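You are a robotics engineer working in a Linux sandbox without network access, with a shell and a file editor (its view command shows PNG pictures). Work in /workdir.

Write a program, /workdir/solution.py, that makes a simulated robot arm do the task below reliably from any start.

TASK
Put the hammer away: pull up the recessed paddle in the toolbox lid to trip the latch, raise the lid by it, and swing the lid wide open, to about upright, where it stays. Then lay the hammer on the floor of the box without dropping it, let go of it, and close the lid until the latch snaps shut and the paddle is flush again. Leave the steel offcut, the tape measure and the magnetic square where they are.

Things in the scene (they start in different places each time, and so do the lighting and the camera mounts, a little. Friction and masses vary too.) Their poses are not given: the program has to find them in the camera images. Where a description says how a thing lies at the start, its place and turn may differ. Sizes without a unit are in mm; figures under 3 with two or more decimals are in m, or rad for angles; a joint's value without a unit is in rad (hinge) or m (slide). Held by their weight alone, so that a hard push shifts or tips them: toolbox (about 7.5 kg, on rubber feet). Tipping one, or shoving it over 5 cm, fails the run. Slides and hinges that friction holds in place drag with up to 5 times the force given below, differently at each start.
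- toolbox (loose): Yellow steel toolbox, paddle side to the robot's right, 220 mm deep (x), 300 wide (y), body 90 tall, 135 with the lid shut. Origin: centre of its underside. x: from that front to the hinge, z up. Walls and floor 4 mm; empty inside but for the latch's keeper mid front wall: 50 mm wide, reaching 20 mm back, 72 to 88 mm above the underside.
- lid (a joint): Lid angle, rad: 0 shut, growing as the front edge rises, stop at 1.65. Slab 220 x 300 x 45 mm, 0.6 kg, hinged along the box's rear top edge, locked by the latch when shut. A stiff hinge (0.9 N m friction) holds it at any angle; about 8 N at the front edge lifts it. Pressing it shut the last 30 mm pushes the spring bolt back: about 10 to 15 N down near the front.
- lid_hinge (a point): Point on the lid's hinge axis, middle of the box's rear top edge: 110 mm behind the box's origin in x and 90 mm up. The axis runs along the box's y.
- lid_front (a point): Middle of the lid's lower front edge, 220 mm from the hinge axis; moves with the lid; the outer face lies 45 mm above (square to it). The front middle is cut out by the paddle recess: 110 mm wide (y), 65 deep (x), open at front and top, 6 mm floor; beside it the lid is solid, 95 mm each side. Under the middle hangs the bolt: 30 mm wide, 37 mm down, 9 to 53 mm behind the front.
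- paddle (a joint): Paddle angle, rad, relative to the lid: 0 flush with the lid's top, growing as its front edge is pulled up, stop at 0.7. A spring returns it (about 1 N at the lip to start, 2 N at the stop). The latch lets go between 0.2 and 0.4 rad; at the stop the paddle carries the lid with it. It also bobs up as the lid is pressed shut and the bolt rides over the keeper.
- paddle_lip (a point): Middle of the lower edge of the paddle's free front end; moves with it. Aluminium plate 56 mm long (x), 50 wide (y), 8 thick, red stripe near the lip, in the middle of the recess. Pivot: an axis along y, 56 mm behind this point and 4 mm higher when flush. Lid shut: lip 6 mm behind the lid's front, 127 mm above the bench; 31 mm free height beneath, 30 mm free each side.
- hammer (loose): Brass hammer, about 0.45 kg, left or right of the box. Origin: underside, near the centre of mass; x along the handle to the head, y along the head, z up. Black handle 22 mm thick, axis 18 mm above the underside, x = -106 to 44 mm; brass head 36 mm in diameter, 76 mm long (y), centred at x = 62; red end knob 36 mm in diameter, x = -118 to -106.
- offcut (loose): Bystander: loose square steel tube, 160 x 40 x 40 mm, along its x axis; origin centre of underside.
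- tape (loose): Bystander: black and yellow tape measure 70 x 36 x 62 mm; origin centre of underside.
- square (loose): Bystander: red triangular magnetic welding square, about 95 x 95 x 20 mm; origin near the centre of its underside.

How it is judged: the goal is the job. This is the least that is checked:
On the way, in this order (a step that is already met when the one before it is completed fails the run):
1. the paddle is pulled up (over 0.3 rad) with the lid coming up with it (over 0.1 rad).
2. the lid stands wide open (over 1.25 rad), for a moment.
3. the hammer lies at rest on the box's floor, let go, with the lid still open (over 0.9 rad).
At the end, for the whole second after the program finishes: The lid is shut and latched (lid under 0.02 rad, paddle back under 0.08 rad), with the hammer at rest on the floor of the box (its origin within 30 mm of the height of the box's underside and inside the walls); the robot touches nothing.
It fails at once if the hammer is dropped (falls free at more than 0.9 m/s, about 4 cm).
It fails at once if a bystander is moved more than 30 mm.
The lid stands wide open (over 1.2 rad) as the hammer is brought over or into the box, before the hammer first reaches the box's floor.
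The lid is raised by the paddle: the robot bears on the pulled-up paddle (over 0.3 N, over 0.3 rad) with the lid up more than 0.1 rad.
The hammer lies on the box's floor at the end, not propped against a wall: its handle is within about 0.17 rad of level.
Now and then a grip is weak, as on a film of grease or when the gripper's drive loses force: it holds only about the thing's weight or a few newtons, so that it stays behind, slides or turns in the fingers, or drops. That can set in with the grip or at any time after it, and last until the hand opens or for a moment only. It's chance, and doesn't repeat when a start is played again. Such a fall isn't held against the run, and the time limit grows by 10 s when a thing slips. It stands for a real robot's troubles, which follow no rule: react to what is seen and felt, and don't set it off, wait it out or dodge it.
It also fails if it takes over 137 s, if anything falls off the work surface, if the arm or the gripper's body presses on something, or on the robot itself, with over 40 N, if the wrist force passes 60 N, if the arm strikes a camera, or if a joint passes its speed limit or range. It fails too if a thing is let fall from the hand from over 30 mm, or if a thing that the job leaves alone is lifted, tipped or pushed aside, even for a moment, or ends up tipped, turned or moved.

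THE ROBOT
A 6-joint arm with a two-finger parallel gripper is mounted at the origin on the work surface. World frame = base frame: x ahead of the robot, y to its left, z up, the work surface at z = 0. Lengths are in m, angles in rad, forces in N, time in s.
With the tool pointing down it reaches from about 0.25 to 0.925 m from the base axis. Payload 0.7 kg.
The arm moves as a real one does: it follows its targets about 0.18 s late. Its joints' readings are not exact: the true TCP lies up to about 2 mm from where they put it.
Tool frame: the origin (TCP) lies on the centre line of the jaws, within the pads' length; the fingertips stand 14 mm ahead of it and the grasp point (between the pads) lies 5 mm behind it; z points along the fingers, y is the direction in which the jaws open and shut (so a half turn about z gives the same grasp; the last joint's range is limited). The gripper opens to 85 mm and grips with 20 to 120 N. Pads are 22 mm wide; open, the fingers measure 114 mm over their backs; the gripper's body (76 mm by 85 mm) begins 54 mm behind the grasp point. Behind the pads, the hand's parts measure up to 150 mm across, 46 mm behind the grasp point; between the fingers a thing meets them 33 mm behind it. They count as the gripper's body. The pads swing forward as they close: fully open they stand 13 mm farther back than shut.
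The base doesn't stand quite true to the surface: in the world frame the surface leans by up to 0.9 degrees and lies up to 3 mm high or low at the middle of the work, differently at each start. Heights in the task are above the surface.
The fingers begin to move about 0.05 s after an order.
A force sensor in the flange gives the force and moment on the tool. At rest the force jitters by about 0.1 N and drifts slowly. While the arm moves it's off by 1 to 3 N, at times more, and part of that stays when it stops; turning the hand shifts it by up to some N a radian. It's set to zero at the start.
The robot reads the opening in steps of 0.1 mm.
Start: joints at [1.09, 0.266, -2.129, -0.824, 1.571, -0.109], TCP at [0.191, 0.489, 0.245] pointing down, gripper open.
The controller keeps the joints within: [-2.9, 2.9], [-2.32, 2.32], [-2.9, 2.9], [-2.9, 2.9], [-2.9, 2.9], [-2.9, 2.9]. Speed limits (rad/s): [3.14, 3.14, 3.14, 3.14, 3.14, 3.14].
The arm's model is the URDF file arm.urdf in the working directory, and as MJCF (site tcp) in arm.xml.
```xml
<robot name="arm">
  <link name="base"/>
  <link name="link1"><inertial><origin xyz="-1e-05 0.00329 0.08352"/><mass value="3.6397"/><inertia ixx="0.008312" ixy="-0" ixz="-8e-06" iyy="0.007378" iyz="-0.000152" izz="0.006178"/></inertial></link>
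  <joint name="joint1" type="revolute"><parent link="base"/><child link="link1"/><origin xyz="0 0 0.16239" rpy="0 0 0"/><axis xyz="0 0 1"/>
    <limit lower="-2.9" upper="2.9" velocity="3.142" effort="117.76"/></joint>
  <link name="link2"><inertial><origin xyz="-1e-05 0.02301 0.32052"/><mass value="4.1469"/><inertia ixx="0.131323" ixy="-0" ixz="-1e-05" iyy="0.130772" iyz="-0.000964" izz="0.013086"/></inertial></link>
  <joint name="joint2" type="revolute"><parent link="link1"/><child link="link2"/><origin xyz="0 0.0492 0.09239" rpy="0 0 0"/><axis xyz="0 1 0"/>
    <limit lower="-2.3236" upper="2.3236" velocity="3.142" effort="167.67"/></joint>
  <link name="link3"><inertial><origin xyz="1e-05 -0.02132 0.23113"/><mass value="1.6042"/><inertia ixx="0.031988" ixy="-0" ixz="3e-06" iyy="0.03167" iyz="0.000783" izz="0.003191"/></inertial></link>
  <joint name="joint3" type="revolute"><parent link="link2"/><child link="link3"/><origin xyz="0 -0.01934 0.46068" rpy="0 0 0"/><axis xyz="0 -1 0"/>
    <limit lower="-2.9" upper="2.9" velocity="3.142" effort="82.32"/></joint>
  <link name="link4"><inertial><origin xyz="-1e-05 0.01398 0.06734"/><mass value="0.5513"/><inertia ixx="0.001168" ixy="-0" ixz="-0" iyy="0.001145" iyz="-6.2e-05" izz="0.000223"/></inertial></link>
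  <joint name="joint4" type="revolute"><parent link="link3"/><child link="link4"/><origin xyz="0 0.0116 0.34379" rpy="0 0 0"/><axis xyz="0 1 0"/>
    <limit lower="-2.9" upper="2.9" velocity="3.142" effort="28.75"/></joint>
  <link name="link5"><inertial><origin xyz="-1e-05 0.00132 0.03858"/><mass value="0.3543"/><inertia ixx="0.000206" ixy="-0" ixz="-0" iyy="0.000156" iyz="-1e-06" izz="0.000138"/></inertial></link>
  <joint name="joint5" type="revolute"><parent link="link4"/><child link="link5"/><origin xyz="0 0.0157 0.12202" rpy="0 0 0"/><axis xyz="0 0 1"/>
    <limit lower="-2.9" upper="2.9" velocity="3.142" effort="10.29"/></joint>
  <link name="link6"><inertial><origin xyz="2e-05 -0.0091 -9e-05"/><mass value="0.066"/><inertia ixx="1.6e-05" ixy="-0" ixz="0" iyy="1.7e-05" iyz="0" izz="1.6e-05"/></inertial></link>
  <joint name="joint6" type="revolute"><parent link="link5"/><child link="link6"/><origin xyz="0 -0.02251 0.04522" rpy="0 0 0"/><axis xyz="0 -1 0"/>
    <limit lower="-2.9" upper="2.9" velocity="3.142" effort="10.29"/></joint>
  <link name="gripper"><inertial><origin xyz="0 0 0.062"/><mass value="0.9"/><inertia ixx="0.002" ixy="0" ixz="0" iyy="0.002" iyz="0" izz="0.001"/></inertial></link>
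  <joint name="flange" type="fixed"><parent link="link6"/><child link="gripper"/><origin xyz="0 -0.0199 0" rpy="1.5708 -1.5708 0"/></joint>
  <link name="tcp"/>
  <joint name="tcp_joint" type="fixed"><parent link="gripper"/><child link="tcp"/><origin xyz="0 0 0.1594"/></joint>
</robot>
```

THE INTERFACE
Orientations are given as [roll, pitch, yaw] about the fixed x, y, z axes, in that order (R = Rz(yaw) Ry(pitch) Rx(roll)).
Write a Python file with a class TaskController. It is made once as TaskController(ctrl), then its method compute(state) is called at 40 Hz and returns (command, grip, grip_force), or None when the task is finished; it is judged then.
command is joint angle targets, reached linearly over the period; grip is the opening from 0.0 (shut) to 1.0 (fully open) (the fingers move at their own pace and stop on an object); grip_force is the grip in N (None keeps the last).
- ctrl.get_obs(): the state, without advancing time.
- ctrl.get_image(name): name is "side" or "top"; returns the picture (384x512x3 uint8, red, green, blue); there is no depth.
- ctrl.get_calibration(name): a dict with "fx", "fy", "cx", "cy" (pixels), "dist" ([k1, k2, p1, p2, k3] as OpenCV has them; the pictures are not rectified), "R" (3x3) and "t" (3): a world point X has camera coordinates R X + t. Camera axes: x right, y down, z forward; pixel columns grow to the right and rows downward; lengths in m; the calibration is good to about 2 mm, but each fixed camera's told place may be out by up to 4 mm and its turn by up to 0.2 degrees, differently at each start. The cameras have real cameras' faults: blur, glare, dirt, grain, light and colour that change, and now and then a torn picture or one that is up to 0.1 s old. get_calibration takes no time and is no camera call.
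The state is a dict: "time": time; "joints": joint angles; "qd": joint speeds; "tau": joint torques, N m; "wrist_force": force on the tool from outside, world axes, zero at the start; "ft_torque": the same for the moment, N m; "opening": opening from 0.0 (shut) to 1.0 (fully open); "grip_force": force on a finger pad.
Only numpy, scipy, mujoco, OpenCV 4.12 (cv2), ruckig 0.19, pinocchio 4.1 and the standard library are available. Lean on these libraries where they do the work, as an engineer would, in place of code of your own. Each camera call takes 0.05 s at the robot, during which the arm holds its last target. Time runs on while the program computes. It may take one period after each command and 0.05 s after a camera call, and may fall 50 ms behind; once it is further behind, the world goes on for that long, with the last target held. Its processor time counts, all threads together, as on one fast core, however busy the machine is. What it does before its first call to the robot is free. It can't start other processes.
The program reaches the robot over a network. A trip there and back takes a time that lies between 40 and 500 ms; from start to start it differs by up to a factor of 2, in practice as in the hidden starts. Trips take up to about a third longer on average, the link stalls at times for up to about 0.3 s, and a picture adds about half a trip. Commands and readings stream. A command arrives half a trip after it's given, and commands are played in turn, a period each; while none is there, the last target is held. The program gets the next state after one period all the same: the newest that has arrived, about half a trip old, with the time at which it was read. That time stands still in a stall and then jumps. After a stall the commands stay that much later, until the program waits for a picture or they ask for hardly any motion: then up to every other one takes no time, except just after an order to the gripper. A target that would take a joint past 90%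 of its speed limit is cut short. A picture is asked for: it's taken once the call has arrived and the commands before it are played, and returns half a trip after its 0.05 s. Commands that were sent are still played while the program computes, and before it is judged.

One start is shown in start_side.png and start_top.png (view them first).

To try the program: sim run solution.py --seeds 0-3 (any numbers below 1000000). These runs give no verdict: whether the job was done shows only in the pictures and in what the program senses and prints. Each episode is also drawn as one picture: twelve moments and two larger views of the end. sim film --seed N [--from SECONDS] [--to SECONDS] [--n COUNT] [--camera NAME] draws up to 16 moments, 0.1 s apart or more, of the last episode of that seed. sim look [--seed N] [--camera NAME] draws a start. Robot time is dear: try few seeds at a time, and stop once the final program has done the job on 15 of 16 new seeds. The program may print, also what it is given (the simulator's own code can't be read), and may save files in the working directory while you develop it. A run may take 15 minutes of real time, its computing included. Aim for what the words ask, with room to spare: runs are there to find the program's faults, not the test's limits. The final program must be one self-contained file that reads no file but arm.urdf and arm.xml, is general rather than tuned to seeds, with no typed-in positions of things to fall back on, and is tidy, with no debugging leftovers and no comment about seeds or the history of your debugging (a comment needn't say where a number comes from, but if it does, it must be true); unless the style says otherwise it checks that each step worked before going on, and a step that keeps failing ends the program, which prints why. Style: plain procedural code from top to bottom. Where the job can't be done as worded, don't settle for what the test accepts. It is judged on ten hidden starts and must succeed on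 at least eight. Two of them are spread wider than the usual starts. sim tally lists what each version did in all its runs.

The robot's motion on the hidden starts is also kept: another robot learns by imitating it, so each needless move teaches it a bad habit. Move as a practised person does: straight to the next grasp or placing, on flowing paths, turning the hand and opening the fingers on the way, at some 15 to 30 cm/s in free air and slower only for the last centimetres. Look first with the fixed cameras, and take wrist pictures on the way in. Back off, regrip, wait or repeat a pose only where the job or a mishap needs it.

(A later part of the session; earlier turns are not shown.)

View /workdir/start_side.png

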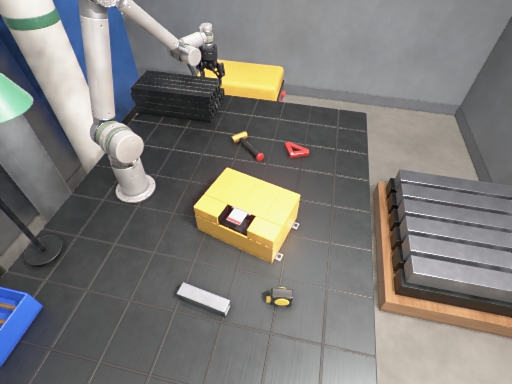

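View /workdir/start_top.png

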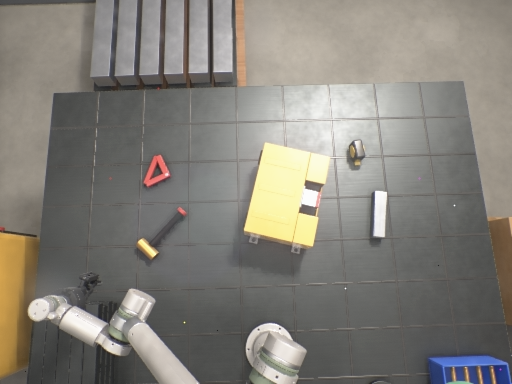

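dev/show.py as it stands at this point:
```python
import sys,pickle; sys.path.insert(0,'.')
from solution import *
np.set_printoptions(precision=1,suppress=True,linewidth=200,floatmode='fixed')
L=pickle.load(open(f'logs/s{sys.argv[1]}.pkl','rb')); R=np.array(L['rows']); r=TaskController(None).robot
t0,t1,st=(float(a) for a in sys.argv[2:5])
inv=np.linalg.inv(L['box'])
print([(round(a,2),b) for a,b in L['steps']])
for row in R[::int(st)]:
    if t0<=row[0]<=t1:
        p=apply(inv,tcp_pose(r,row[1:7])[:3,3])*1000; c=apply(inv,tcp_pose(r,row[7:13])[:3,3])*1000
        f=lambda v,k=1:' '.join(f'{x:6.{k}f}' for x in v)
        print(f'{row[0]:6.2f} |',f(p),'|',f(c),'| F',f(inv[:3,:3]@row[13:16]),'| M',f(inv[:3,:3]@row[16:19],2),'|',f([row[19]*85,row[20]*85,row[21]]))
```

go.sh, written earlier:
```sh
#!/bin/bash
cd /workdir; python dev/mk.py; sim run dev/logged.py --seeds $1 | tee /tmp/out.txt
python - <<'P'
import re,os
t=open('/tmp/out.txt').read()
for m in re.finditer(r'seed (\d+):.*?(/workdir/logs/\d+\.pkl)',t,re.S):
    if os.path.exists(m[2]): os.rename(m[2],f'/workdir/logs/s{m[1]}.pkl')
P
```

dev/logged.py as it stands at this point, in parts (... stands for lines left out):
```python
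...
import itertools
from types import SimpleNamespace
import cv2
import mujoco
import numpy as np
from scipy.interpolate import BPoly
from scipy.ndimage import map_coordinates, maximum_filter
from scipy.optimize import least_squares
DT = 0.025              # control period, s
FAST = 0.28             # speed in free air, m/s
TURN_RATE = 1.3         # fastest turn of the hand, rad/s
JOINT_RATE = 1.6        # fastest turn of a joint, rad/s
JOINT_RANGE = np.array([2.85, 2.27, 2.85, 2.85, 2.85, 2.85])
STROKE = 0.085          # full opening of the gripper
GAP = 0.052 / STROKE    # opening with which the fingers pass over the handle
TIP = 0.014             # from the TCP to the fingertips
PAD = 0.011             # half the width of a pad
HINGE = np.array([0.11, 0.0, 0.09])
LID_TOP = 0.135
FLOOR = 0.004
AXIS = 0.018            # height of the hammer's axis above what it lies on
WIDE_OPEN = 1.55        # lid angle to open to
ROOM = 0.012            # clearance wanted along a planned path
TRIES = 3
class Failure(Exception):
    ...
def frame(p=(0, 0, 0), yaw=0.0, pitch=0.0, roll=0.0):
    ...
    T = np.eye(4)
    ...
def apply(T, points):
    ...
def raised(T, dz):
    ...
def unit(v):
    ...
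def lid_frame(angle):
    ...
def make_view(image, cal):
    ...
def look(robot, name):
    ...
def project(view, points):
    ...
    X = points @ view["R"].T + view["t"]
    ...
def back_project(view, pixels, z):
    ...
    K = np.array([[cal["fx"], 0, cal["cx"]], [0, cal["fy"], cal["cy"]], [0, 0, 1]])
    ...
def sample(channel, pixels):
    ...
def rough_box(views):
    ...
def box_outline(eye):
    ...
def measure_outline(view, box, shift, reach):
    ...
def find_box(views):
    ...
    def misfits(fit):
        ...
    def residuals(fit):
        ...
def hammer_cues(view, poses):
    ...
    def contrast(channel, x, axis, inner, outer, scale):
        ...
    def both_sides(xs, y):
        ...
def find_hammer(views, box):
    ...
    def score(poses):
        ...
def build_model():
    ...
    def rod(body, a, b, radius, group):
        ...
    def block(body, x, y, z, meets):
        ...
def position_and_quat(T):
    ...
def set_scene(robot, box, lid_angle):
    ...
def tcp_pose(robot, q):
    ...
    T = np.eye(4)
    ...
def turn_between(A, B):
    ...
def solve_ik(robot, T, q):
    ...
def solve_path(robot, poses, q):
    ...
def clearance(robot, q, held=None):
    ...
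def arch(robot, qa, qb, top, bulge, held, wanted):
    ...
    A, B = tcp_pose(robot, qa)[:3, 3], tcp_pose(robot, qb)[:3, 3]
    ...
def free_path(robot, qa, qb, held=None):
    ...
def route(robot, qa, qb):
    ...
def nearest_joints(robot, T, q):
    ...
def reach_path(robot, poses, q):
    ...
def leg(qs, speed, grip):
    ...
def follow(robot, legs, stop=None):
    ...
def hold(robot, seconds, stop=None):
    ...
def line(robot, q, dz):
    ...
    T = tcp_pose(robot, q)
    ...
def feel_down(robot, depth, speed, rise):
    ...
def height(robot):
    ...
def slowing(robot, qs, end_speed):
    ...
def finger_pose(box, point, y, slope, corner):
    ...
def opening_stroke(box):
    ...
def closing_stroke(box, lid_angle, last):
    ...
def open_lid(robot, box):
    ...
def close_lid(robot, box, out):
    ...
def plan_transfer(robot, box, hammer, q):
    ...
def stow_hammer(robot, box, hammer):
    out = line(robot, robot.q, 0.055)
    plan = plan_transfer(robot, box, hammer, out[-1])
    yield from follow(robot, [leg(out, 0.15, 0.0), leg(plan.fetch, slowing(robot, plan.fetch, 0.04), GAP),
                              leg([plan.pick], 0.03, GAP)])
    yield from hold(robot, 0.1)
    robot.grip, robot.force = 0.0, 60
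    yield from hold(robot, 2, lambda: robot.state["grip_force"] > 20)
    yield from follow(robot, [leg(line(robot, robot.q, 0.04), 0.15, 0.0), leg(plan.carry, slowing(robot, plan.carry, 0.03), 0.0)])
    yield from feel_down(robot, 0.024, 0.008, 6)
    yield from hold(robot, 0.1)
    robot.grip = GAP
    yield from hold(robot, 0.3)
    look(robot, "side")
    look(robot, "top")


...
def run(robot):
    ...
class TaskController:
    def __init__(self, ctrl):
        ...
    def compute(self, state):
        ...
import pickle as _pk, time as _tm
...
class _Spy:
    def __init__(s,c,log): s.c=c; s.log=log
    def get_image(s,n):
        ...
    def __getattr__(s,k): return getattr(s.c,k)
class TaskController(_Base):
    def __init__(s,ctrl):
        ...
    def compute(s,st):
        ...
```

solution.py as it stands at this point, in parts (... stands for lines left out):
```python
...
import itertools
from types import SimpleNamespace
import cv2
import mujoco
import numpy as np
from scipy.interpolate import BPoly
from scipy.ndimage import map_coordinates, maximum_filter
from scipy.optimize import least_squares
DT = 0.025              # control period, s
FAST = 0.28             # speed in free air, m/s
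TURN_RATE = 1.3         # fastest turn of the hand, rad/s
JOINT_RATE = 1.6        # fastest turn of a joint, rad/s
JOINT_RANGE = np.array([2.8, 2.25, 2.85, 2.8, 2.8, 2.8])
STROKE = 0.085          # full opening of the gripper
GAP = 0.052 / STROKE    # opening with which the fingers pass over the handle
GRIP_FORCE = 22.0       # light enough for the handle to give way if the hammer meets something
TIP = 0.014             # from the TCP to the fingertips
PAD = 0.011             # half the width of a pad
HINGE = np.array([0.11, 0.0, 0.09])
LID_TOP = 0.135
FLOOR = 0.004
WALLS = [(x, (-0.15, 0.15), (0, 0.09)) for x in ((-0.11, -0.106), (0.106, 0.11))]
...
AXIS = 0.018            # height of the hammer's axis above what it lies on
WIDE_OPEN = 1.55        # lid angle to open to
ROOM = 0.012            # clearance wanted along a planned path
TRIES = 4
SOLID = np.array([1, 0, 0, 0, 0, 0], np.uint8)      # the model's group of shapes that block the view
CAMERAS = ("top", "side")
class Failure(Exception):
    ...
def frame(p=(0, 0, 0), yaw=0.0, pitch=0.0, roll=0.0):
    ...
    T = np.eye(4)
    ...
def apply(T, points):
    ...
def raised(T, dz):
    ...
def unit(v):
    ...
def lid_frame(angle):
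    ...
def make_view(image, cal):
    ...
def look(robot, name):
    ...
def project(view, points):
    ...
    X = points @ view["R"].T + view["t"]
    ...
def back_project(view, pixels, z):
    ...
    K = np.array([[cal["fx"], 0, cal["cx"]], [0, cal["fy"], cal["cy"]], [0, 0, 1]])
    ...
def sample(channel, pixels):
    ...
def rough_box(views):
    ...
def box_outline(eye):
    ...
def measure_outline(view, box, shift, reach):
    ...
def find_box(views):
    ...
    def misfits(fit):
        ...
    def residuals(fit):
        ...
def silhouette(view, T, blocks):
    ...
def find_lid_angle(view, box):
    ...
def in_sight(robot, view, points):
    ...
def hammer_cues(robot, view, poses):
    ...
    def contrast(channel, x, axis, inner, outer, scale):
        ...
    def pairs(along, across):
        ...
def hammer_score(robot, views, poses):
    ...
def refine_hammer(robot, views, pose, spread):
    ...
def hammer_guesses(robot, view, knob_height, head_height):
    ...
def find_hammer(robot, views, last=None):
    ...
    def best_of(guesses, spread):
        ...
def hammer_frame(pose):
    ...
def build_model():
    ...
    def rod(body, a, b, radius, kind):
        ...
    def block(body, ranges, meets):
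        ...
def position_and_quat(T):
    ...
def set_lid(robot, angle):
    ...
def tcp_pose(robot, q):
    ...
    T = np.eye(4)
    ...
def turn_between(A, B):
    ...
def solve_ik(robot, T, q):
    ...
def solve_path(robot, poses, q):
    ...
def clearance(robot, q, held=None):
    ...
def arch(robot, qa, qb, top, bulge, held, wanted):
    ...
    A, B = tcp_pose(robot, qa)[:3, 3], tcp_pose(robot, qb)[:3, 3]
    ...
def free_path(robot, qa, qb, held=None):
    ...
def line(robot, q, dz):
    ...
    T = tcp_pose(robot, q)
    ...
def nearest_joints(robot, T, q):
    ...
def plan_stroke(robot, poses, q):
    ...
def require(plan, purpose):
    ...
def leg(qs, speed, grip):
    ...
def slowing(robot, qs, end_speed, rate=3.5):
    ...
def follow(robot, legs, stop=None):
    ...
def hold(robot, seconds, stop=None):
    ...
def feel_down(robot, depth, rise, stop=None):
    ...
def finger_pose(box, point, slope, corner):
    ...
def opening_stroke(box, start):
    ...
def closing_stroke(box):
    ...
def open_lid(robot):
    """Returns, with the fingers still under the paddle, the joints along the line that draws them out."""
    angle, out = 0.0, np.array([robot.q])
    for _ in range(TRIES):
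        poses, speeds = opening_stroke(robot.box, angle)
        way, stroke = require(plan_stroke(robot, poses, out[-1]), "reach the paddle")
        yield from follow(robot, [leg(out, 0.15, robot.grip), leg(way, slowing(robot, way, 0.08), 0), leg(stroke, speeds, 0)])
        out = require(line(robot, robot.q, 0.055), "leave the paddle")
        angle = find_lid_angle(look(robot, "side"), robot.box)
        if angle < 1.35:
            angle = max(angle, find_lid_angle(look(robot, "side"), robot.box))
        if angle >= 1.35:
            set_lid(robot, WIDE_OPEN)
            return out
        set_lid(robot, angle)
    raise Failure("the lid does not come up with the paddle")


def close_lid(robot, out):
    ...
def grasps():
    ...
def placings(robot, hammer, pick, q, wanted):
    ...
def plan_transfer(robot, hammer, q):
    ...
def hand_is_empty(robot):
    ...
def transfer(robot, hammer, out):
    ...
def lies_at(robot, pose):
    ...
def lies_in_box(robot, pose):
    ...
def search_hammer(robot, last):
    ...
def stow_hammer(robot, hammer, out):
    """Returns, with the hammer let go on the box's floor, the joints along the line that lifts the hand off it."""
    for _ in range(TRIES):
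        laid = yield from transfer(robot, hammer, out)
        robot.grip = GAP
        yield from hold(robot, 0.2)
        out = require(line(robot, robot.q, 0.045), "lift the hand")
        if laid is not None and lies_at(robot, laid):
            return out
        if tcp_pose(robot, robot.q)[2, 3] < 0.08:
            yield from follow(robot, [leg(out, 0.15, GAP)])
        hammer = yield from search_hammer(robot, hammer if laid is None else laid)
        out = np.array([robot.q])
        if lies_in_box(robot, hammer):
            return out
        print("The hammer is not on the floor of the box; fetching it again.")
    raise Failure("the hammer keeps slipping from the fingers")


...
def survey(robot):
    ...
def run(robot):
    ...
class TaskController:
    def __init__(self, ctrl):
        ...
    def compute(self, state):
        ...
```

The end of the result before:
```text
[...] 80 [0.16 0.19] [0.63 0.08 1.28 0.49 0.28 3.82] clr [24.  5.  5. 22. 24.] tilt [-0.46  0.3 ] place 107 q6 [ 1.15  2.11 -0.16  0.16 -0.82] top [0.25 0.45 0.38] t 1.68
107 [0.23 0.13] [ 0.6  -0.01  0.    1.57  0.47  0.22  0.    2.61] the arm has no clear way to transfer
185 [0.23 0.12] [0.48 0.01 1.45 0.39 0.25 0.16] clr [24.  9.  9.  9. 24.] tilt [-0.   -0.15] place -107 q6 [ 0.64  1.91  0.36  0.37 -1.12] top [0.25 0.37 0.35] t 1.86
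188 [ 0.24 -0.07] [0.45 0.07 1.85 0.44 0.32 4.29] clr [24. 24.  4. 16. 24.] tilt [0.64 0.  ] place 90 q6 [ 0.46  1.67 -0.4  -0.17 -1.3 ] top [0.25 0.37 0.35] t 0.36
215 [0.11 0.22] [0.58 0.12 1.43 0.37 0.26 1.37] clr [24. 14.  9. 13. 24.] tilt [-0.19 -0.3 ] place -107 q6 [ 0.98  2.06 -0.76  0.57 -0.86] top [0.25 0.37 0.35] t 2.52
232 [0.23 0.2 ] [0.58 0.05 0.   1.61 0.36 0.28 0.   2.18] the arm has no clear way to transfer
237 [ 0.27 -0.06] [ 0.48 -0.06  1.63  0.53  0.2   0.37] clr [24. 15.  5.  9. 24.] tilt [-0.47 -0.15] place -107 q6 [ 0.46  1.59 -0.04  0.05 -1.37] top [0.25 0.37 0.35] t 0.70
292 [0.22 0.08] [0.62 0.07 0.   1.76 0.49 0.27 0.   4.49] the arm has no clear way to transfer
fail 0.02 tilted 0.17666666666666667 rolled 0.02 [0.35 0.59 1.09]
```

```bash
cd /workdir; cat > dev/vtest.py <<'E'
import sys,time,pickle,glob; sys.path.insert(0,'.')
from solution import *
np.set_printoptions(precision=2,suppress=True,linewidth=190)
Q0=np.array([1.09, 0.266, -2.129, -0.824, 1.571, -0.109])
r=TaskController(None).robot
for s in range(16):
    d=pickle.load(open(f'data/s{s}.pkl','rb')); r.q=Q0
    views=[make_view(d[n][0],d['cal_'+n]) for n in CAMERAS]
    t=time.process_time(); box,sh,share=find_box(views); t1=time.process_time(); r.box=box; set_lid(r,0)
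    for v,x in zip(views,sh): v['shift']=x
    h,c=find_hammer(r,views); t2=time.process_time(); h2,c2=find_hammer(r,views,h); t3=time.process_time()
    print(s,box[:3,3]*1000,round(share,2),round(abs(sh).max(),1),'|',h[:2]*1000,round(np.degrees(h[3]),1),c.ravel(),'| free',(h2-h)[:3]*1000,h2[4].round(2),'lid',find_lid_angle(views[1],box),np.diff([t,t1,t2,t3]))
for s in range(3):
    L=pickle.load(open(f'logs/s{s}.pkl','rb')); r.box=L['box']; set_lid(r,1.55)
    V=[]
    for i,n,im,cal in L['pics']:
        v=make_view(im,cal); v['shift']=L['shift'][n]; V.append(v)
        if n=='side': print(s,i,find_lid_angle(v,r.box))
    r.q=L['rows'][L['pics'][3][0]][7:13]
    h,c=find_hammer(r,[V[4],V[3]],np.array([.4,.3,.018,0,0])); print(apply(np.linalg.inv(r.box),h[:3])*1000,h[3:],c.ravel())
E
python dev/vtest.py
```

```text
0 [611.98  28.28  -0.26] 0.86 0.3 | [ 385.37 -215.44] 194.0 [0.94 0.92 0.17 0.91 0.9  0.98] | free [0. 0. 0.] 0.0 lid 0.06 [0.23 0.24 1.28]
1 [667.62  81.52  -1.23] 0.95 0.7 | [ 433.43 -464.24] 229.1 [0.94 0.93 0.28 0.96 0.96 0.92] | free [0. 0. 0.] 0.0 lid 0.045 [0.16 0.22 1.16]
2 [442.23 -75.42  -0.77] 0.86 0.4 | [ 410.45 -326.76] 200.7 [0.86 0.92 0.09 0.91 0.8  0.36] | free [0. 0. 0.] 0.0 lid 0.045 [0.2  0.21 1.17]
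3 [568.09 -42.66  -0.73] 0.8 0.3 | [ 423.74 -334.16] 177.2 [0.94 0.87 0.3  0.94 0.93 0.6 ] | free [-0.    0.01  0.  ] 0.0 lid 0.045 [0.18 0.2  1.08]
4 [527.46  27.6   -0.33] 0.91 0.2 | [ 462.91 -259.16] 299.0 [0.95 0.91 0.53 0.89 0.93 0.27] | free [0. 0. 0.] 0.0 lid 0.045 [0.16 0.21 1.12]
5 [654.45  -6.8   -0.35] 0.79 0.4 | [412.11 329.49] 228.1 [0.87 0.9  0.71 0.77 0.6  0.98] | free [0. 0. 0.] 0.0 lid 0.045 [0.15 0.21 1.12]
6 [472.66 -11.77   0.78] 0.81 1.0 | [454.18 288.  ] 114.4 [0.9  0.89 0.39  nan 0.81 0.04] | free [ 0.01 -0.    0.  ] 0.0 lid 0.045 [0.11 0.18 1.19]
7 [568.05  66.75   0.42] 0.97 0.8 | [ 443.57 -251.84] 71.6 [0.97 0.88 0.34 0.91 0.92 0.23] | free [0. 0. 0.] 0.0 lid 0.045 [0.21 0.23 1.16]
8 [527.22 101.99  -0.39] 0.98 0.1 | [424.34 347.08] 35.2 [0.96 0.91 0.23  nan 0.57  nan] | free [0. 0. 0.] 0.0 lid 0.045 [0.16 0.2  1.1 ]
9 [491.52 -32.73  -0.06] 0.59 0.8 | [478.89 406.42] 171.1 [0.87 0.67 0.76 0.78 0.54 0.67] | free [0.01 0.1  0.  ] 0.0 lid 0.0 [0.17 0.21 1.09]
10 [555.56  30.36   0.05] 0.5 0.6 | [ 396.78 -382.73] 48.6 [0.94 0.92 0.64 0.87 0.6  0.41] | free [0. 0. 0.] 0.0 lid 0.105 [0.17 0.19 1.09]
11 [614.34 -45.05  -0.1 ] 0.7 0.4 | [330.43 363.48] 267.0 [0.83 0.69 0.26 0.69 0.81 0.23] | free [0. 0. 0.] 0.0 lid 0.045 [0.17 0.21 1.15]
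12 [462.81 148.57  -0.31] 0.95 0.5 | [ 500.76 -257.46] 317.4 [0.96 0.83 0.76 0.97 0.96 0.1 ] | free [0. 0. 0.] 0.0 lid 0.045 [0.15 0.21 1.09]
13 [498.2   -1.11  -0.43] 0.89 1.2 | [ 324.3  -315.93] 137.4 [0.95 0.91 0.43 0.95 0.88 0.48] | free [0. 0. 0.] 0.0 lid 0.045 [0.17 0.21 1.12]
14 [ 500.46 -109.64   -0.24] 0.59 0.1 | [315.25 306.7 ] 145.8 [ 0.92  0.88  0.48  0.77  0.63 -0.3 ] | free [0. 0. 0.] 0.0 lid 0.045 [0.18 0.2  1.01]
15 [613.86 -45.44  -0.81] 0.92 0.1 | [512.11 325.6 ] 17.8 [ 0.94  0.9   0.49  0.78  0.72 -0.39] | free [0. 0. 0.] 0.0 lid 0.045 [0.18 0.22 1.03]
0 0 0.06
0 293 1.56
0 725 1.56
[  3.18 -46.15  18.  ] [5.7 0. ] [0.72  nan  nan 0.84 0.81  nan]
1 0 0.045
1 308 1.53
1 825 1.545
1 1234 0.045
[-439.57  393.2    18.  ] [4. 0.] [0.88 0.94 0.26 0.94 0.94 0.91]
2 0 0.045
2 304 1.515
2 690 1.53
2 1126 0.045
[ 4.11 45.5  18.  ] [3.07 0.  ] [  nan   nan   nan  0.87  0.77 -0.19]
```

```bash
cd /workdir; python - <<'E'
s=open('solution.py').read()
a=s.index('        angle = find_lid_angle(look(robot, "side"), robot.box)\n        if angle < 1.35'); b=s.index('    raise Failure("the lid does not come up')
s=s[:a]+'''        hooked = robot.state["grip_force"] > 0.5        # the paddle still bears on the finger
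        angle = WIDE_OPEN if hooked else find_lid_angle(look(robot, "side"), robot.box)
        if angle > 1.4:
            set_lid(robot, WIDE_OPEN)
            return out
        angle = angle if angle > 0.15 else 0.0
        set_lid(robot, angle)
        print("The lid is not wide open; hooking the paddle again.")
'''+s[b:]
s=s.replace("yield from hold(robot, 0.2)\n        out","yield from hold(robot, 0.1)\n        out")
open('solution.py','w').write(s)
E
cat > dev/summ.py <<'E'
import sys,pickle; sys.path.insert(0,'.')
from solution import *
import re
src=open('solution.py').read().split('\n')
r=TaskController(None).robot
for s in sys.argv[1:]:
    L=pickle.load(open(f'logs/s{s}.pkl','rb')); R=np.array(L['rows']); box=L['box']; inv=np.linalg.inv(box)
    T=[tcp_pose(r,q) for q in R[:,1:7]]; P=np.array([apply(inv,t[:3,3]) for t in T])*1000
    # sensor bias fit on the first 3 s
    A=np.array([t[:3,:3]-T[0][:3,:3] for t in T]); k=(R[:,0]<R[0,0]+4.3)|((R[:,21]<.01)&(P[:,2]>170))
    b=np.linalg.lstsq(A[k].reshape(-1,3),R[k,13:16].ravel(),rcond=1e-2)[0]; F=np.linalg.norm(R[:,13:16]-A@b,axis=1)
    st=L['steps']+[(R[-1,0]+1,'')]; out=[]
    for (t0,n),(t1,_) in zip(st,st[1:]):
        k=(R[:,0]>=t0)&(R[:,0]<t1+.001)
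        if n and k.any(): out.append(f"{n.split('>')[-1]} {t0:.1f}s F{F[k].max():.0f} z{P[k][-1,2]:.1f}")
    g=R[:,21]; w=R[:,19]*85; held=(w>14)&(w<27)&(R[:,20]==0)&(g>1)
    print(s,f'box {box[0,3]:.2f},{box[1,3]:.2f} pics {len(L["pics"])} grip {np.percentile(g[held],3) if held.any() else 0:.1f}-{np.median(g[held]) if held.any() else 0:.1f} |',' | '.join(out))
E
dev/go.sh 5-8; python dev/summ.py 5 6 7 8
```

```text
seed 5: ran (32.77 s, 0.2 s of it while the program computed)
  peaks (forces smoothed over 0.04 s; joint_speed as a share of its limit): {'wrist_N': 27.72, 'joint_speed': 0.37}
  printed:
    /workdir/logs/1799217737522830828.pkl
    The hammer is in the box and the lid is shut.
seed 6: ran (32.96 s, 0.17 s of it while the program computed)
  peaks (forces smoothed over 0.04 s; joint_speed as a share of its limit): {'wrist_N': 25.4, 'joint_speed': 0.4}
  printed:
    /workdir/logs/1799217737544966007.pkl
    The hammer is in the box and the lid is shut.
seed 7: ran (27.73 s, 0.11 s of it while the program computed)
  peaks (forces smoothed over 0.04 s; joint_speed as a share of its limit): {'wrist_N': 30.33, 'joint_speed': 0.32}
  printed:
    /workdir/logs/1799217737687936158.pkl
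    The hammer is in the box and the lid is shut.
seed 8: ran (30.56 s, 0.21 s of it while the program computed)
  peaks (forces smoothed over 0.04 s; joint_speed as a share of its limit): {'wrist_N': 22.3, 'joint_speed': 0.42}
  printed:
    /workdir/logs/1799217737573870375.pkl
    The hammer is in the box and the lid is shut.
seed 5 drawn, picture: /workdir/pics/film_23_5.png
seed 6 drawn, picture: /workdir/pics/film_23_6.png
seed 7 drawn, picture: /workdir/pics/film_23_7.png
seed 8 drawn, picture: /workdir/pics/film_23_8.png
4 run
5 box 0.65,-0.01 pics 3 grip 21.4-21.6 | open_lid:590 0.0s F16 z300.5 | transfer:672 8.7s F6 z32.6 | transfer:675 12.4s F4 z20.3 | transfer:678 13.0s F7 z37.7 | transfer:680 19.1s F4 z20.3 | stow_hammer:720 21.9s F4 z20.3 | close_lid:606 22.0s F10 z164.6 | close_lid:610 28.2s F12 z147.8 | close_lid:613 30.4s F28 z156.8
6 box 0.47,-0.01 pics 3 grip 20.8-21.0 | open_lid:590 0.0s F16 z299.5 | transfer:672 8.6s F7 z37.6 | transfer:675 12.9s F8 z22.1 | transfer:678 13.6s F6 z44.5 | transfer:680 19.6s F4 z25.2 | stow_hammer:720 22.2s F6 z25.1 | close_lid:606 22.3s F10 z167.1 | close_lid:610 28.8s F12 z150.6 | close_lid:613 30.5s F27 z153.0
7 box 0.57,0.07 pics 3 grip 21.3-21.6 | open_lid:590 0.0s F19 z299.7 | transfer:672 8.3s F6 z28.8 | transfer:675 12.3s F4 z20.1 | transfer:678 12.9s F8 z37.0 | transfer:680 16.3s F4 z29.1 | stow_hammer:720 17.3s F4 z28.9 | close_lid:606 17.4s F10 z163.7 | close_lid:610 23.8s F12 z149.9 | close_lid:613 25.3s F32 z165.5
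8 box 0.53,0.10 pics 3 grip 21.4-21.6 | open_lid:590 0.0s F14 z298.8 | transfer:672 8.1s F7 z28.4 | transfer:675 12.0s F7 z21.3 | transfer:678 12.5s F7 z36.4 | transfer:680 18.3s F4 z25.2 | stow_hammer:720 20.2s F5 z25.1 | close_lid:606 20.3s F10 z160.7 | close_lid:610 26.6s F11 z149.3 | close_lid:613 28.2s F23 z169.6
```

View /workdir/pics/film_23_6.png

View /workdir/pics/film_23_8.png

```bash
cd /workdir; python dev/show.py 5 11.8 23.5 6 | tail -n +2
```

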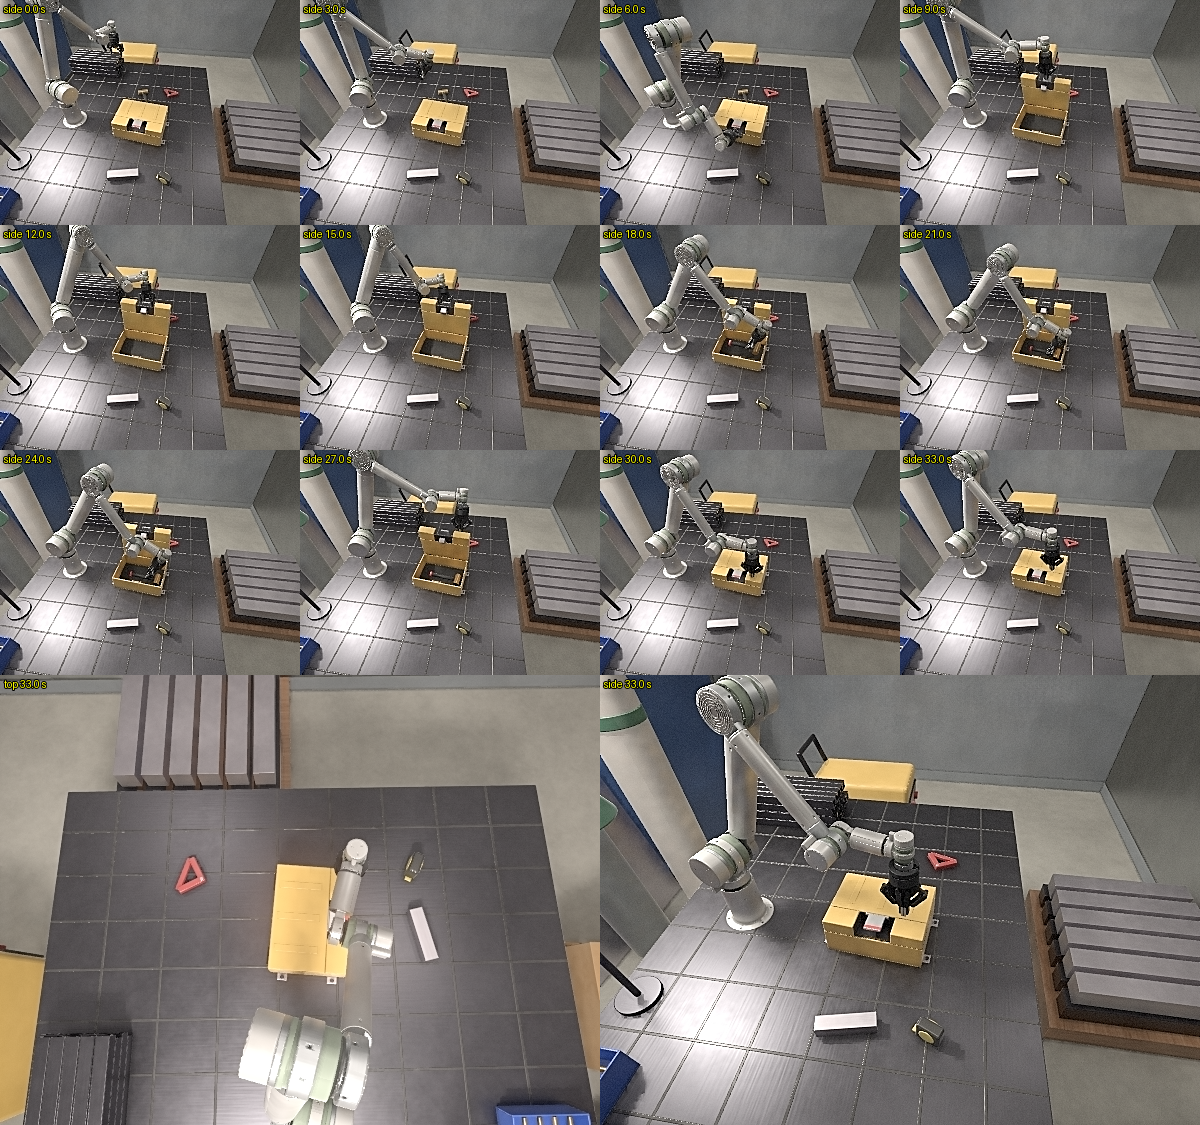

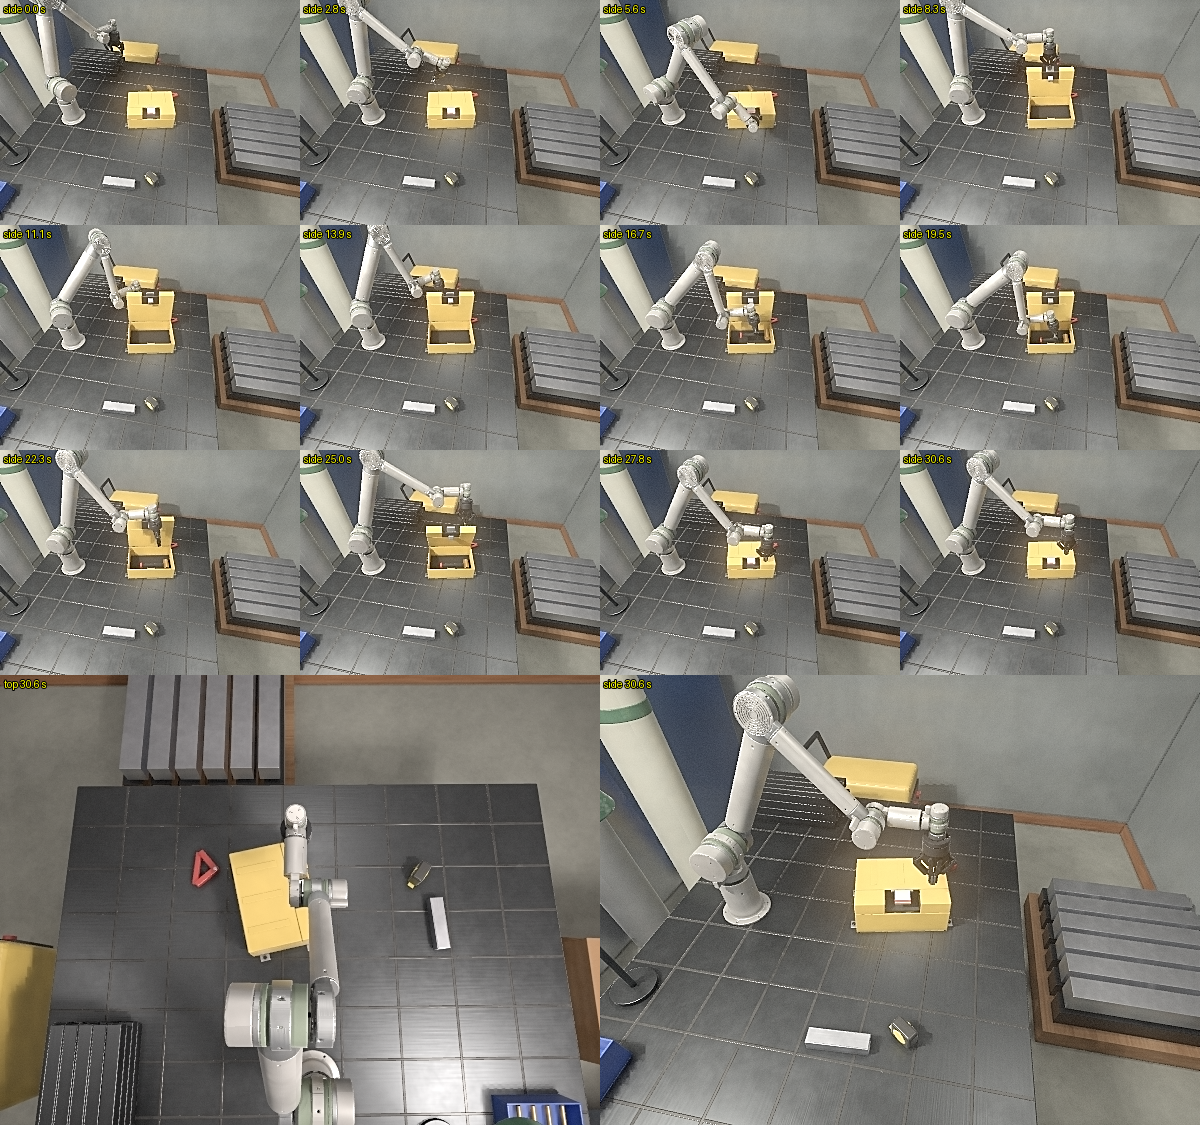

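```text
 11.92 |  303.1  286.4   70.6 |  291.9  294.2   28.0 | F   -0.6   -2.3    0.7 | M  -0.09   0.00  -0.01 |   52.0   52.0    0.0
 12.07 |  299.0  290.9   53.4 |  291.9  294.2   22.7 | F    0.8   -1.3   -0.6 | M  -0.08   0.01   0.00 |   52.0   52.0    0.0
 12.22 |  296.6  293.5   41.8 |  291.9  294.2   20.2 | F    0.8   -2.5    1.0 | M  -0.11  -0.03  -0.03 |   52.0   52.0    0.0
 12.38 |  294.9  295.1   32.6 |  291.9  294.2   20.0 | F    0.2   -2.2    0.4 | M  -0.11  -0.03  -0.02 |   52.0    0.0    0.0
 12.52 |  293.4  294.9   26.0 |  291.9  294.2   20.0 | F   -0.2   -1.2    0.3 | M  -0.06   0.01   0.01 |   52.0    0.0    0.0
 12.67 |  292.4  294.5   21.7 |  291.9  294.2   20.0 | F   -0.9   -1.7    0.5 | M  -0.08   0.03   0.02 |   52.0    0.0    0.0
 12.82 |  292.0  294.3   20.3 |  291.9  294.2   20.0 | F    0.3   -1.1    0.9 | M  -0.01   0.00  -0.00 |   43.7    0.0    0.0
 12.97 |  291.9  294.0   20.3 |  291.9  294.2   20.0 | F    1.3   -1.6    0.1 | M  -0.04  -0.21   0.20 |   21.1    0.0   21.9
 13.12 |  291.9  293.9   20.3 |  291.9  294.2   21.7 | F   -0.3   -0.6    2.4 | M   0.09   0.06   0.10 |   20.9    0.0   21.4
 13.27 |  291.9  293.9   20.4 |  292.0  294.1   33.7 | F   -0.2   -0.5    2.4 | M   0.09   0.07   0.10 |   20.9    0.0   21.4
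 13.43 |  291.9  294.0   20.3 |  292.1  294.0   56.1 | F   -0.2   -0.7    2.3 | M   0.09   0.06   0.10 |   20.9    0.0   21.4
 13.57 |  291.9  294.0   20.4 |  292.8  293.6   84.3 | F   -0.1   -0.7    2.9 | M   0.05   0.02   0.10 |   20.9    0.0   21.4
 13.72 |  290.1  296.1   23.2 |  294.8  293.1  121.7 | F   -0.6   -1.1   -6.5 | M  -0.11  -0.03   0.01 |   20.8    0.0   21.6
 13.87 |  291.1  295.0   42.3 |  298.2  292.5  163.2 | F   -0.6   -1.1   -3.9 | M  -0.13  -0.05   0.02 |   20.8    0.0   21.6
 14.02 |  290.6  295.5   66.6 |  302.7  290.8  204.8 | F    0.6   -2.4   -4.8 | M  -0.20  -0.09   0.00 |   20.8    0.0   21.6
 14.17 |  289.9  296.3   97.6 |  306.1  286.7  246.4 | F    0.5   -0.1   -4.3 | M  -0.15  -0.08  -0.01 |   20.8    0.0   21.6
 14.32 |  292.1  293.9  136.7 |  303.6  277.8  286.7 | F   -0.2   -2.1   -4.0 | M  -0.14  -0.05   0.01 |   20.8    0.0   21.6
 14.47 |  295.3  291.3  177.7 |  289.5  262.5  321.4 | F   -0.2   -2.3   -4.3 | M  -0.15  -0.05   0.01 |   20.8    0.0   21.6
 14.62 |  299.6  287.8  221.1 |  263.4  242.4  345.4 | F    0.3   -2.5   -3.7 | M  -0.15  -0.08  -0.00 |   20.8    0.0   21.6
 14.78 |  302.0  283.3  261.8 |  230.8  220.8  359.3 | F    0.7   -1.2   -4.4 | M  -0.08  -0.13   0.01 |   20.8    0.0   21.6
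 14.92 |  294.8  272.3  297.1 |  195.6  199.4  366.5 | F    0.8   -2.4   -4.2 | M  -0.12  -0.12   0.00 |   20.8    0.0   21.6
 15.07 |  273.9  253.6  328.0 |  159.6  178.2  369.2 | F    2.5   -2.0   -3.2 | M  -0.16  -0.13  -0.02 |   20.8    0.0   21.6
 15.22 |  244.7  232.9  346.6 |  123.4  157.1  368.3 | F    0.1   -0.5   -3.0 | M  -0.14  -0.10  -0.02 |   20.8    0.0   21.6
 15.38 |  211.2  211.6  357.1 |   87.6  136.0  363.6 | F    1.4   -2.5   -4.4 | M  -0.18  -0.10  -0.04 |   20.8    0.0   21.6
 15.53 |  175.9  190.4  362.1 |   53.0  114.8  354.0 | F    1.6   -1.6   -4.8 | M  -0.22  -0.08  -0.05 |   20.8    0.0   21.6
 15.68 |  140.0  169.6  364.0 |   21.5   93.8  337.1 | F   -1.4   -3.0   -3.6 | M  -0.18  -0.05  -0.03 |   20.8    0.0   21.6
 15.82 |  103.9  150.0  363.4 |   -2.8   74.8  310.3 | F   -0.3   -3.2   -3.4 | M  -0.18  -0.09  -0.07 |   20.8    0.0   21.6
 15.97 |   71.0  130.1  357.0 |  -15.9   60.5  274.3 | F   -0.6   -2.3   -3.0 | M  -0.25  -0.03  -0.06 |   20.8    0.0   21.6
 16.12 |   38.2  109.0  344.2 |  -18.9   52.0  233.8 | F   -0.9   -3.8   -2.7 | M  -0.26  -0.00  -0.06 |   20.8    0.0   21.6
 16.27 |    9.4   85.7  324.0 |  -16.5   47.5  192.2 | F   -0.5   -5.0   -2.7 | M  -0.29  -0.02  -0.09 |   20.8    0.0   21.6
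 16.43 |   -8.9   68.3  293.4 |  -12.6   45.4  151.7 | F   -1.1   -5.4   -3.0 | M  -0.33   0.06  -0.09 |   20.8    0.0   21.6
 16.57 |  -16.5   57.5  257.2 |   -9.5   44.8  118.9 | F    0.5   -4.4   -4.8 | M  -0.27  -0.02  -0.08 |   20.8    0.0   21.6
 16.72 |  -17.6   50.5  216.4 |   -7.6   44.7   95.4 | F   -0.4   -4.0   -3.4 | M  -0.28   0.02  -0.06 |   20.8    0.0   21.6
 16.88 |  -17.4   46.4  173.1 |   -6.6   44.9   82.6 | F   -1.0   -3.9   -4.0 | M  -0.31   0.02  -0.07 |   20.8    0.0   21.6
 17.02 |  -15.7   45.1  138.5 |   -6.4   44.7   77.8 | F   -0.3   -4.3   -2.7 | M  -0.30   0.06  -0.06 |   20.8    0.0   21.6
 17.18 |  -13.2   44.8  108.8 |   -6.3   44.6   74.1 | F   -0.5   -5.6   -4.0 | M  -0.31  -0.03  -0.10 |   20.8    0.0   21.6
 17.32 |  -11.5   44.9   90.8 |   -6.2   44.5   70.3 | F   -0.8   -3.3   -3.3 | M  -0.27   0.00  -0.08 |   20.8    0.0   21.6
 17.48 |   -8.9   44.6   81.8 |   -6.1   44.4   66.6 | F   -0.4   -3.8   -4.4 | M  -0.28  -0.00  -0.08 |   20.8    0.0   21.6
 17.62 |   -7.2   44.4   77.1 |   -5.9   44.3   62.9 | F   -0.3   -3.1   -3.8 | M  -0.26  -0.01  -0.08 |   20.8    0.0   21.6
 17.77 |   -6.5   44.4   72.8 |   -5.8   44.2   59.1 | F   -0.3   -3.9   -4.5 | M  -0.29   0.01  -0.08 |   20.8    0.0   21.6
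 17.92 |   -6.1   44.3   68.7 |   -5.7   44.2   55.4 | F   -0.7   -4.7   -3.8 | M  -0.31  -0.01  -0.09 |   20.8    0.0   21.6
 18.07 |   -6.0   44.3   64.6 |   -5.6   44.3   51.6 | F   -1.3   -4.4   -4.0 | M  -0.30   0.07  -0.06 |   20.8    0.0   21.6
 18.22 |   -5.9   44.3   61.0 |   -5.5   44.3   47.8 | F   -1.5   -2.8   -3.0 | M  -0.21   0.03  -0.04 |   20.8    0.0   21.6
 18.38 |   -5.7   44.2   57.1 |   -5.4   44.4   44.1 | F    0.2   -3.6   -3.6 | M  -0.27  -0.02  -0.09 |   20.8    0.0   21.6
 18.52 |   -5.6   44.2   53.3 |   -5.3   44.6   40.4 | F   -0.7   -4.6   -3.7 | M  -0.30   0.01  -0.08 |   20.8    0.0   21.6
 18.68 |   -5.5   44.3   49.5 |   -5.2   44.7   36.6 | F   -0.6   -3.3   -3.2 | M  -0.23   0.01  -0.04 |   20.8    0.0   21.6
 18.82 |   -5.4   44.4   45.8 |   -5.1   44.9   33.1 | F   -0.8   -4.0   -3.3 | M  -0.28   0.02  -0.07 |   20.8    0.0   21.6
 18.97 |   -5.3   44.5   42.3 |   -5.0   45.0   31.3 | F   -0.2   -3.7   -3.0 | M  -0.26  -0.01  -0.07 |   20.8    0.0   21.6
 19.12 |   -5.2   44.6   38.5 |   -5.0   45.0   31.0 | F   -0.5   -3.7   -3.8 | M  -0.27   0.00  -0.07 |   20.8    0.0   21.6
 19.27 |   -5.1   44.8   34.9 |   -5.0   45.0   30.8 | F   -0.4   -4.0   -2.9 | M  -0.24  -0.03  -0.08 |   20.8    0.0   21.6
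 19.42 |   -5.0   45.0   32.1 |   -5.0   45.0   30.1 | F   -0.6   -4.6   -3.0 | M  -0.31  -0.01  -0.10 |   20.8    0.0   21.6
 19.57 |   -5.0   45.0   31.2 |   -5.0   45.0   29.0 | F   -0.8   -4.9   -3.0 | M  -0.32   0.01  -0.09 |   20.8    0.0   21.6
 19.73 |   -5.0   45.0   31.0 |   -5.0   44.9   28.4 | F   -0.6   -5.0   -2.8 | M  -0.33  -0.00  -0.10 |   20.8    0.0   21.6
 19.88 |   -5.0   45.0   30.5 |   -5.0   44.9   27.9 | F   -0.6   -4.4   -3.0 | M  -0.30   0.00  -0.09 |   20.8    0.0   21.6
 20.02 |   -5.0   45.2   29.4 |   -5.0   44.9   27.2 | F   -0.9   -4.6   -2.8 | M  -0.30   0.02  -0.08 |   20.8    0.0   21.6
 20.17 |   -5.0   45.2   28.5 |   -5.0   44.9   26.2 | F   -0.4   -4.2   -3.2 | M  -0.28  -0.03  -0.09 |   20.8    0.0   21.6
 20.32 |   -5.0   45.3   27.9 |   -5.0   44.9   25.5 | F   -0.5   -4.2   -3.3 | M  -0.26  -0.01  -0.09 |   20.8    0.0   21.6
 20.48 |   -5.0   45.3   27.3 |   -5.0   44.9   24.9 | F   -0.4   -4.0   -3.2 | M  -0.29  -0.01  -0.08 |   20.8    0.0   21.6
 20.62 |   -5.0   45.5   26.4 |   -5.0   44.9   24.1 | F   -0.8   -4.4   -3.4 | M  -0.31   0.01  -0.08 |   20.8    0.0   21.6
 20.77 |   -5.0   45.5   25.5 |   -5.0   44.9   23.2 | F   -0.9   -4.3   -3.1 | M  -0.28  -0.00  -0.08 |   20.8    0.0   21.6
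 20.93 |   -5.0   45.6   24.8 |   -5.0   44.9   22.5 | F   -1.1   -4.1   -3.0 | M  -0.27   0.02  -0.06 |   20.8    0.0   21.6
 21.07 |   -5.0   45.7   24.1 |   -5.0   44.9   21.7 | F   -0.8   -4.5   -2.7 | M  -0.29   0.01  -0.08 |   20.8    0.0   21.6
 21.23 |   -5.1   45.8   23.2 |   -5.0   44.9   20.9 | F   -1.0   -5.0   -2.9 | M  -0.32   0.02  -0.08 |   20.8    0.0   21.6
 21.37 |   -5.1   45.9   22.4 |   -5.0   44.9   20.1 | F   -0.4   -4.8   -2.5 | M  -0.31  -0.01  -0.09 |   20.8    0.0   21.6
 21.52 |   -5.0   45.2   22.0 |   -5.0   44.9   19.4 | F   -0.5   -5.0   -3.0 | M  -0.34  -0.02  -0.10 |   20.8    0.0   21.6
 21.67 |   -5.0   45.0   21.3 |   -5.0   44.9   18.8 | F   -0.3   -4.5   -2.5 | M  -0.26  -0.03  -0.11 |   20.8    0.0   21.6
 21.82 |   -4.9   44.8   20.6 |   -5.0   44.9   18.2 | F   -0.1   -4.7   -2.1 | M  -0.20  -0.03  -0.10 |   20.8    0.0   21.6
 21.97 |   -5.0   44.5   20.3 |   -5.0   44.7   20.3 | F   -0.8   -2.3    2.5 | M   0.17   0.01  -0.10 |   20.8   52.0   22.0
 22.67 |   -5.0   44.5   19.5 |   -5.0   44.7   21.2 | F    0.2   -3.8    0.4 | M  -0.22  -0.01  -0.09 |   52.0   52.0    0.0
 22.82 |   -5.0   44.6   19.3 |   -5.0   44.6   30.4 | F    0.0   -3.7    0.3 | M  -0.22  -0.02  -0.10 |   52.0   52.0    0.0
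 22.98 |   -5.0   44.7   19.3 |   -4.9   44.4   51.1 | F   -0.2   -3.9    0.2 | M  -0.23  -0.00  -0.09 |   52.0   51.9    0.0
 23.12 |   -5.0   44.9   19.3 |   -4.9   43.9   81.5 | F   -0.2   -3.7    0.1 | M  -0.22   0.01  -0.09 |   52.0   51.3    0.0
 23.27 |   -5.0   44.4   25.5 |   -4.6   43.8  121.2 | F   -0.1   -2.5   -1.3 | M  -0.21  -0.00  -0.09 |   52.0   49.8    0.0
 23.43 |   -4.9   43.2   42.5 |   -3.7   44.0  163.1 | F   -0.8   -4.7   -1.4 | M  -0.28   0.06  -0.09 |   51.8   47.8    0.0
```

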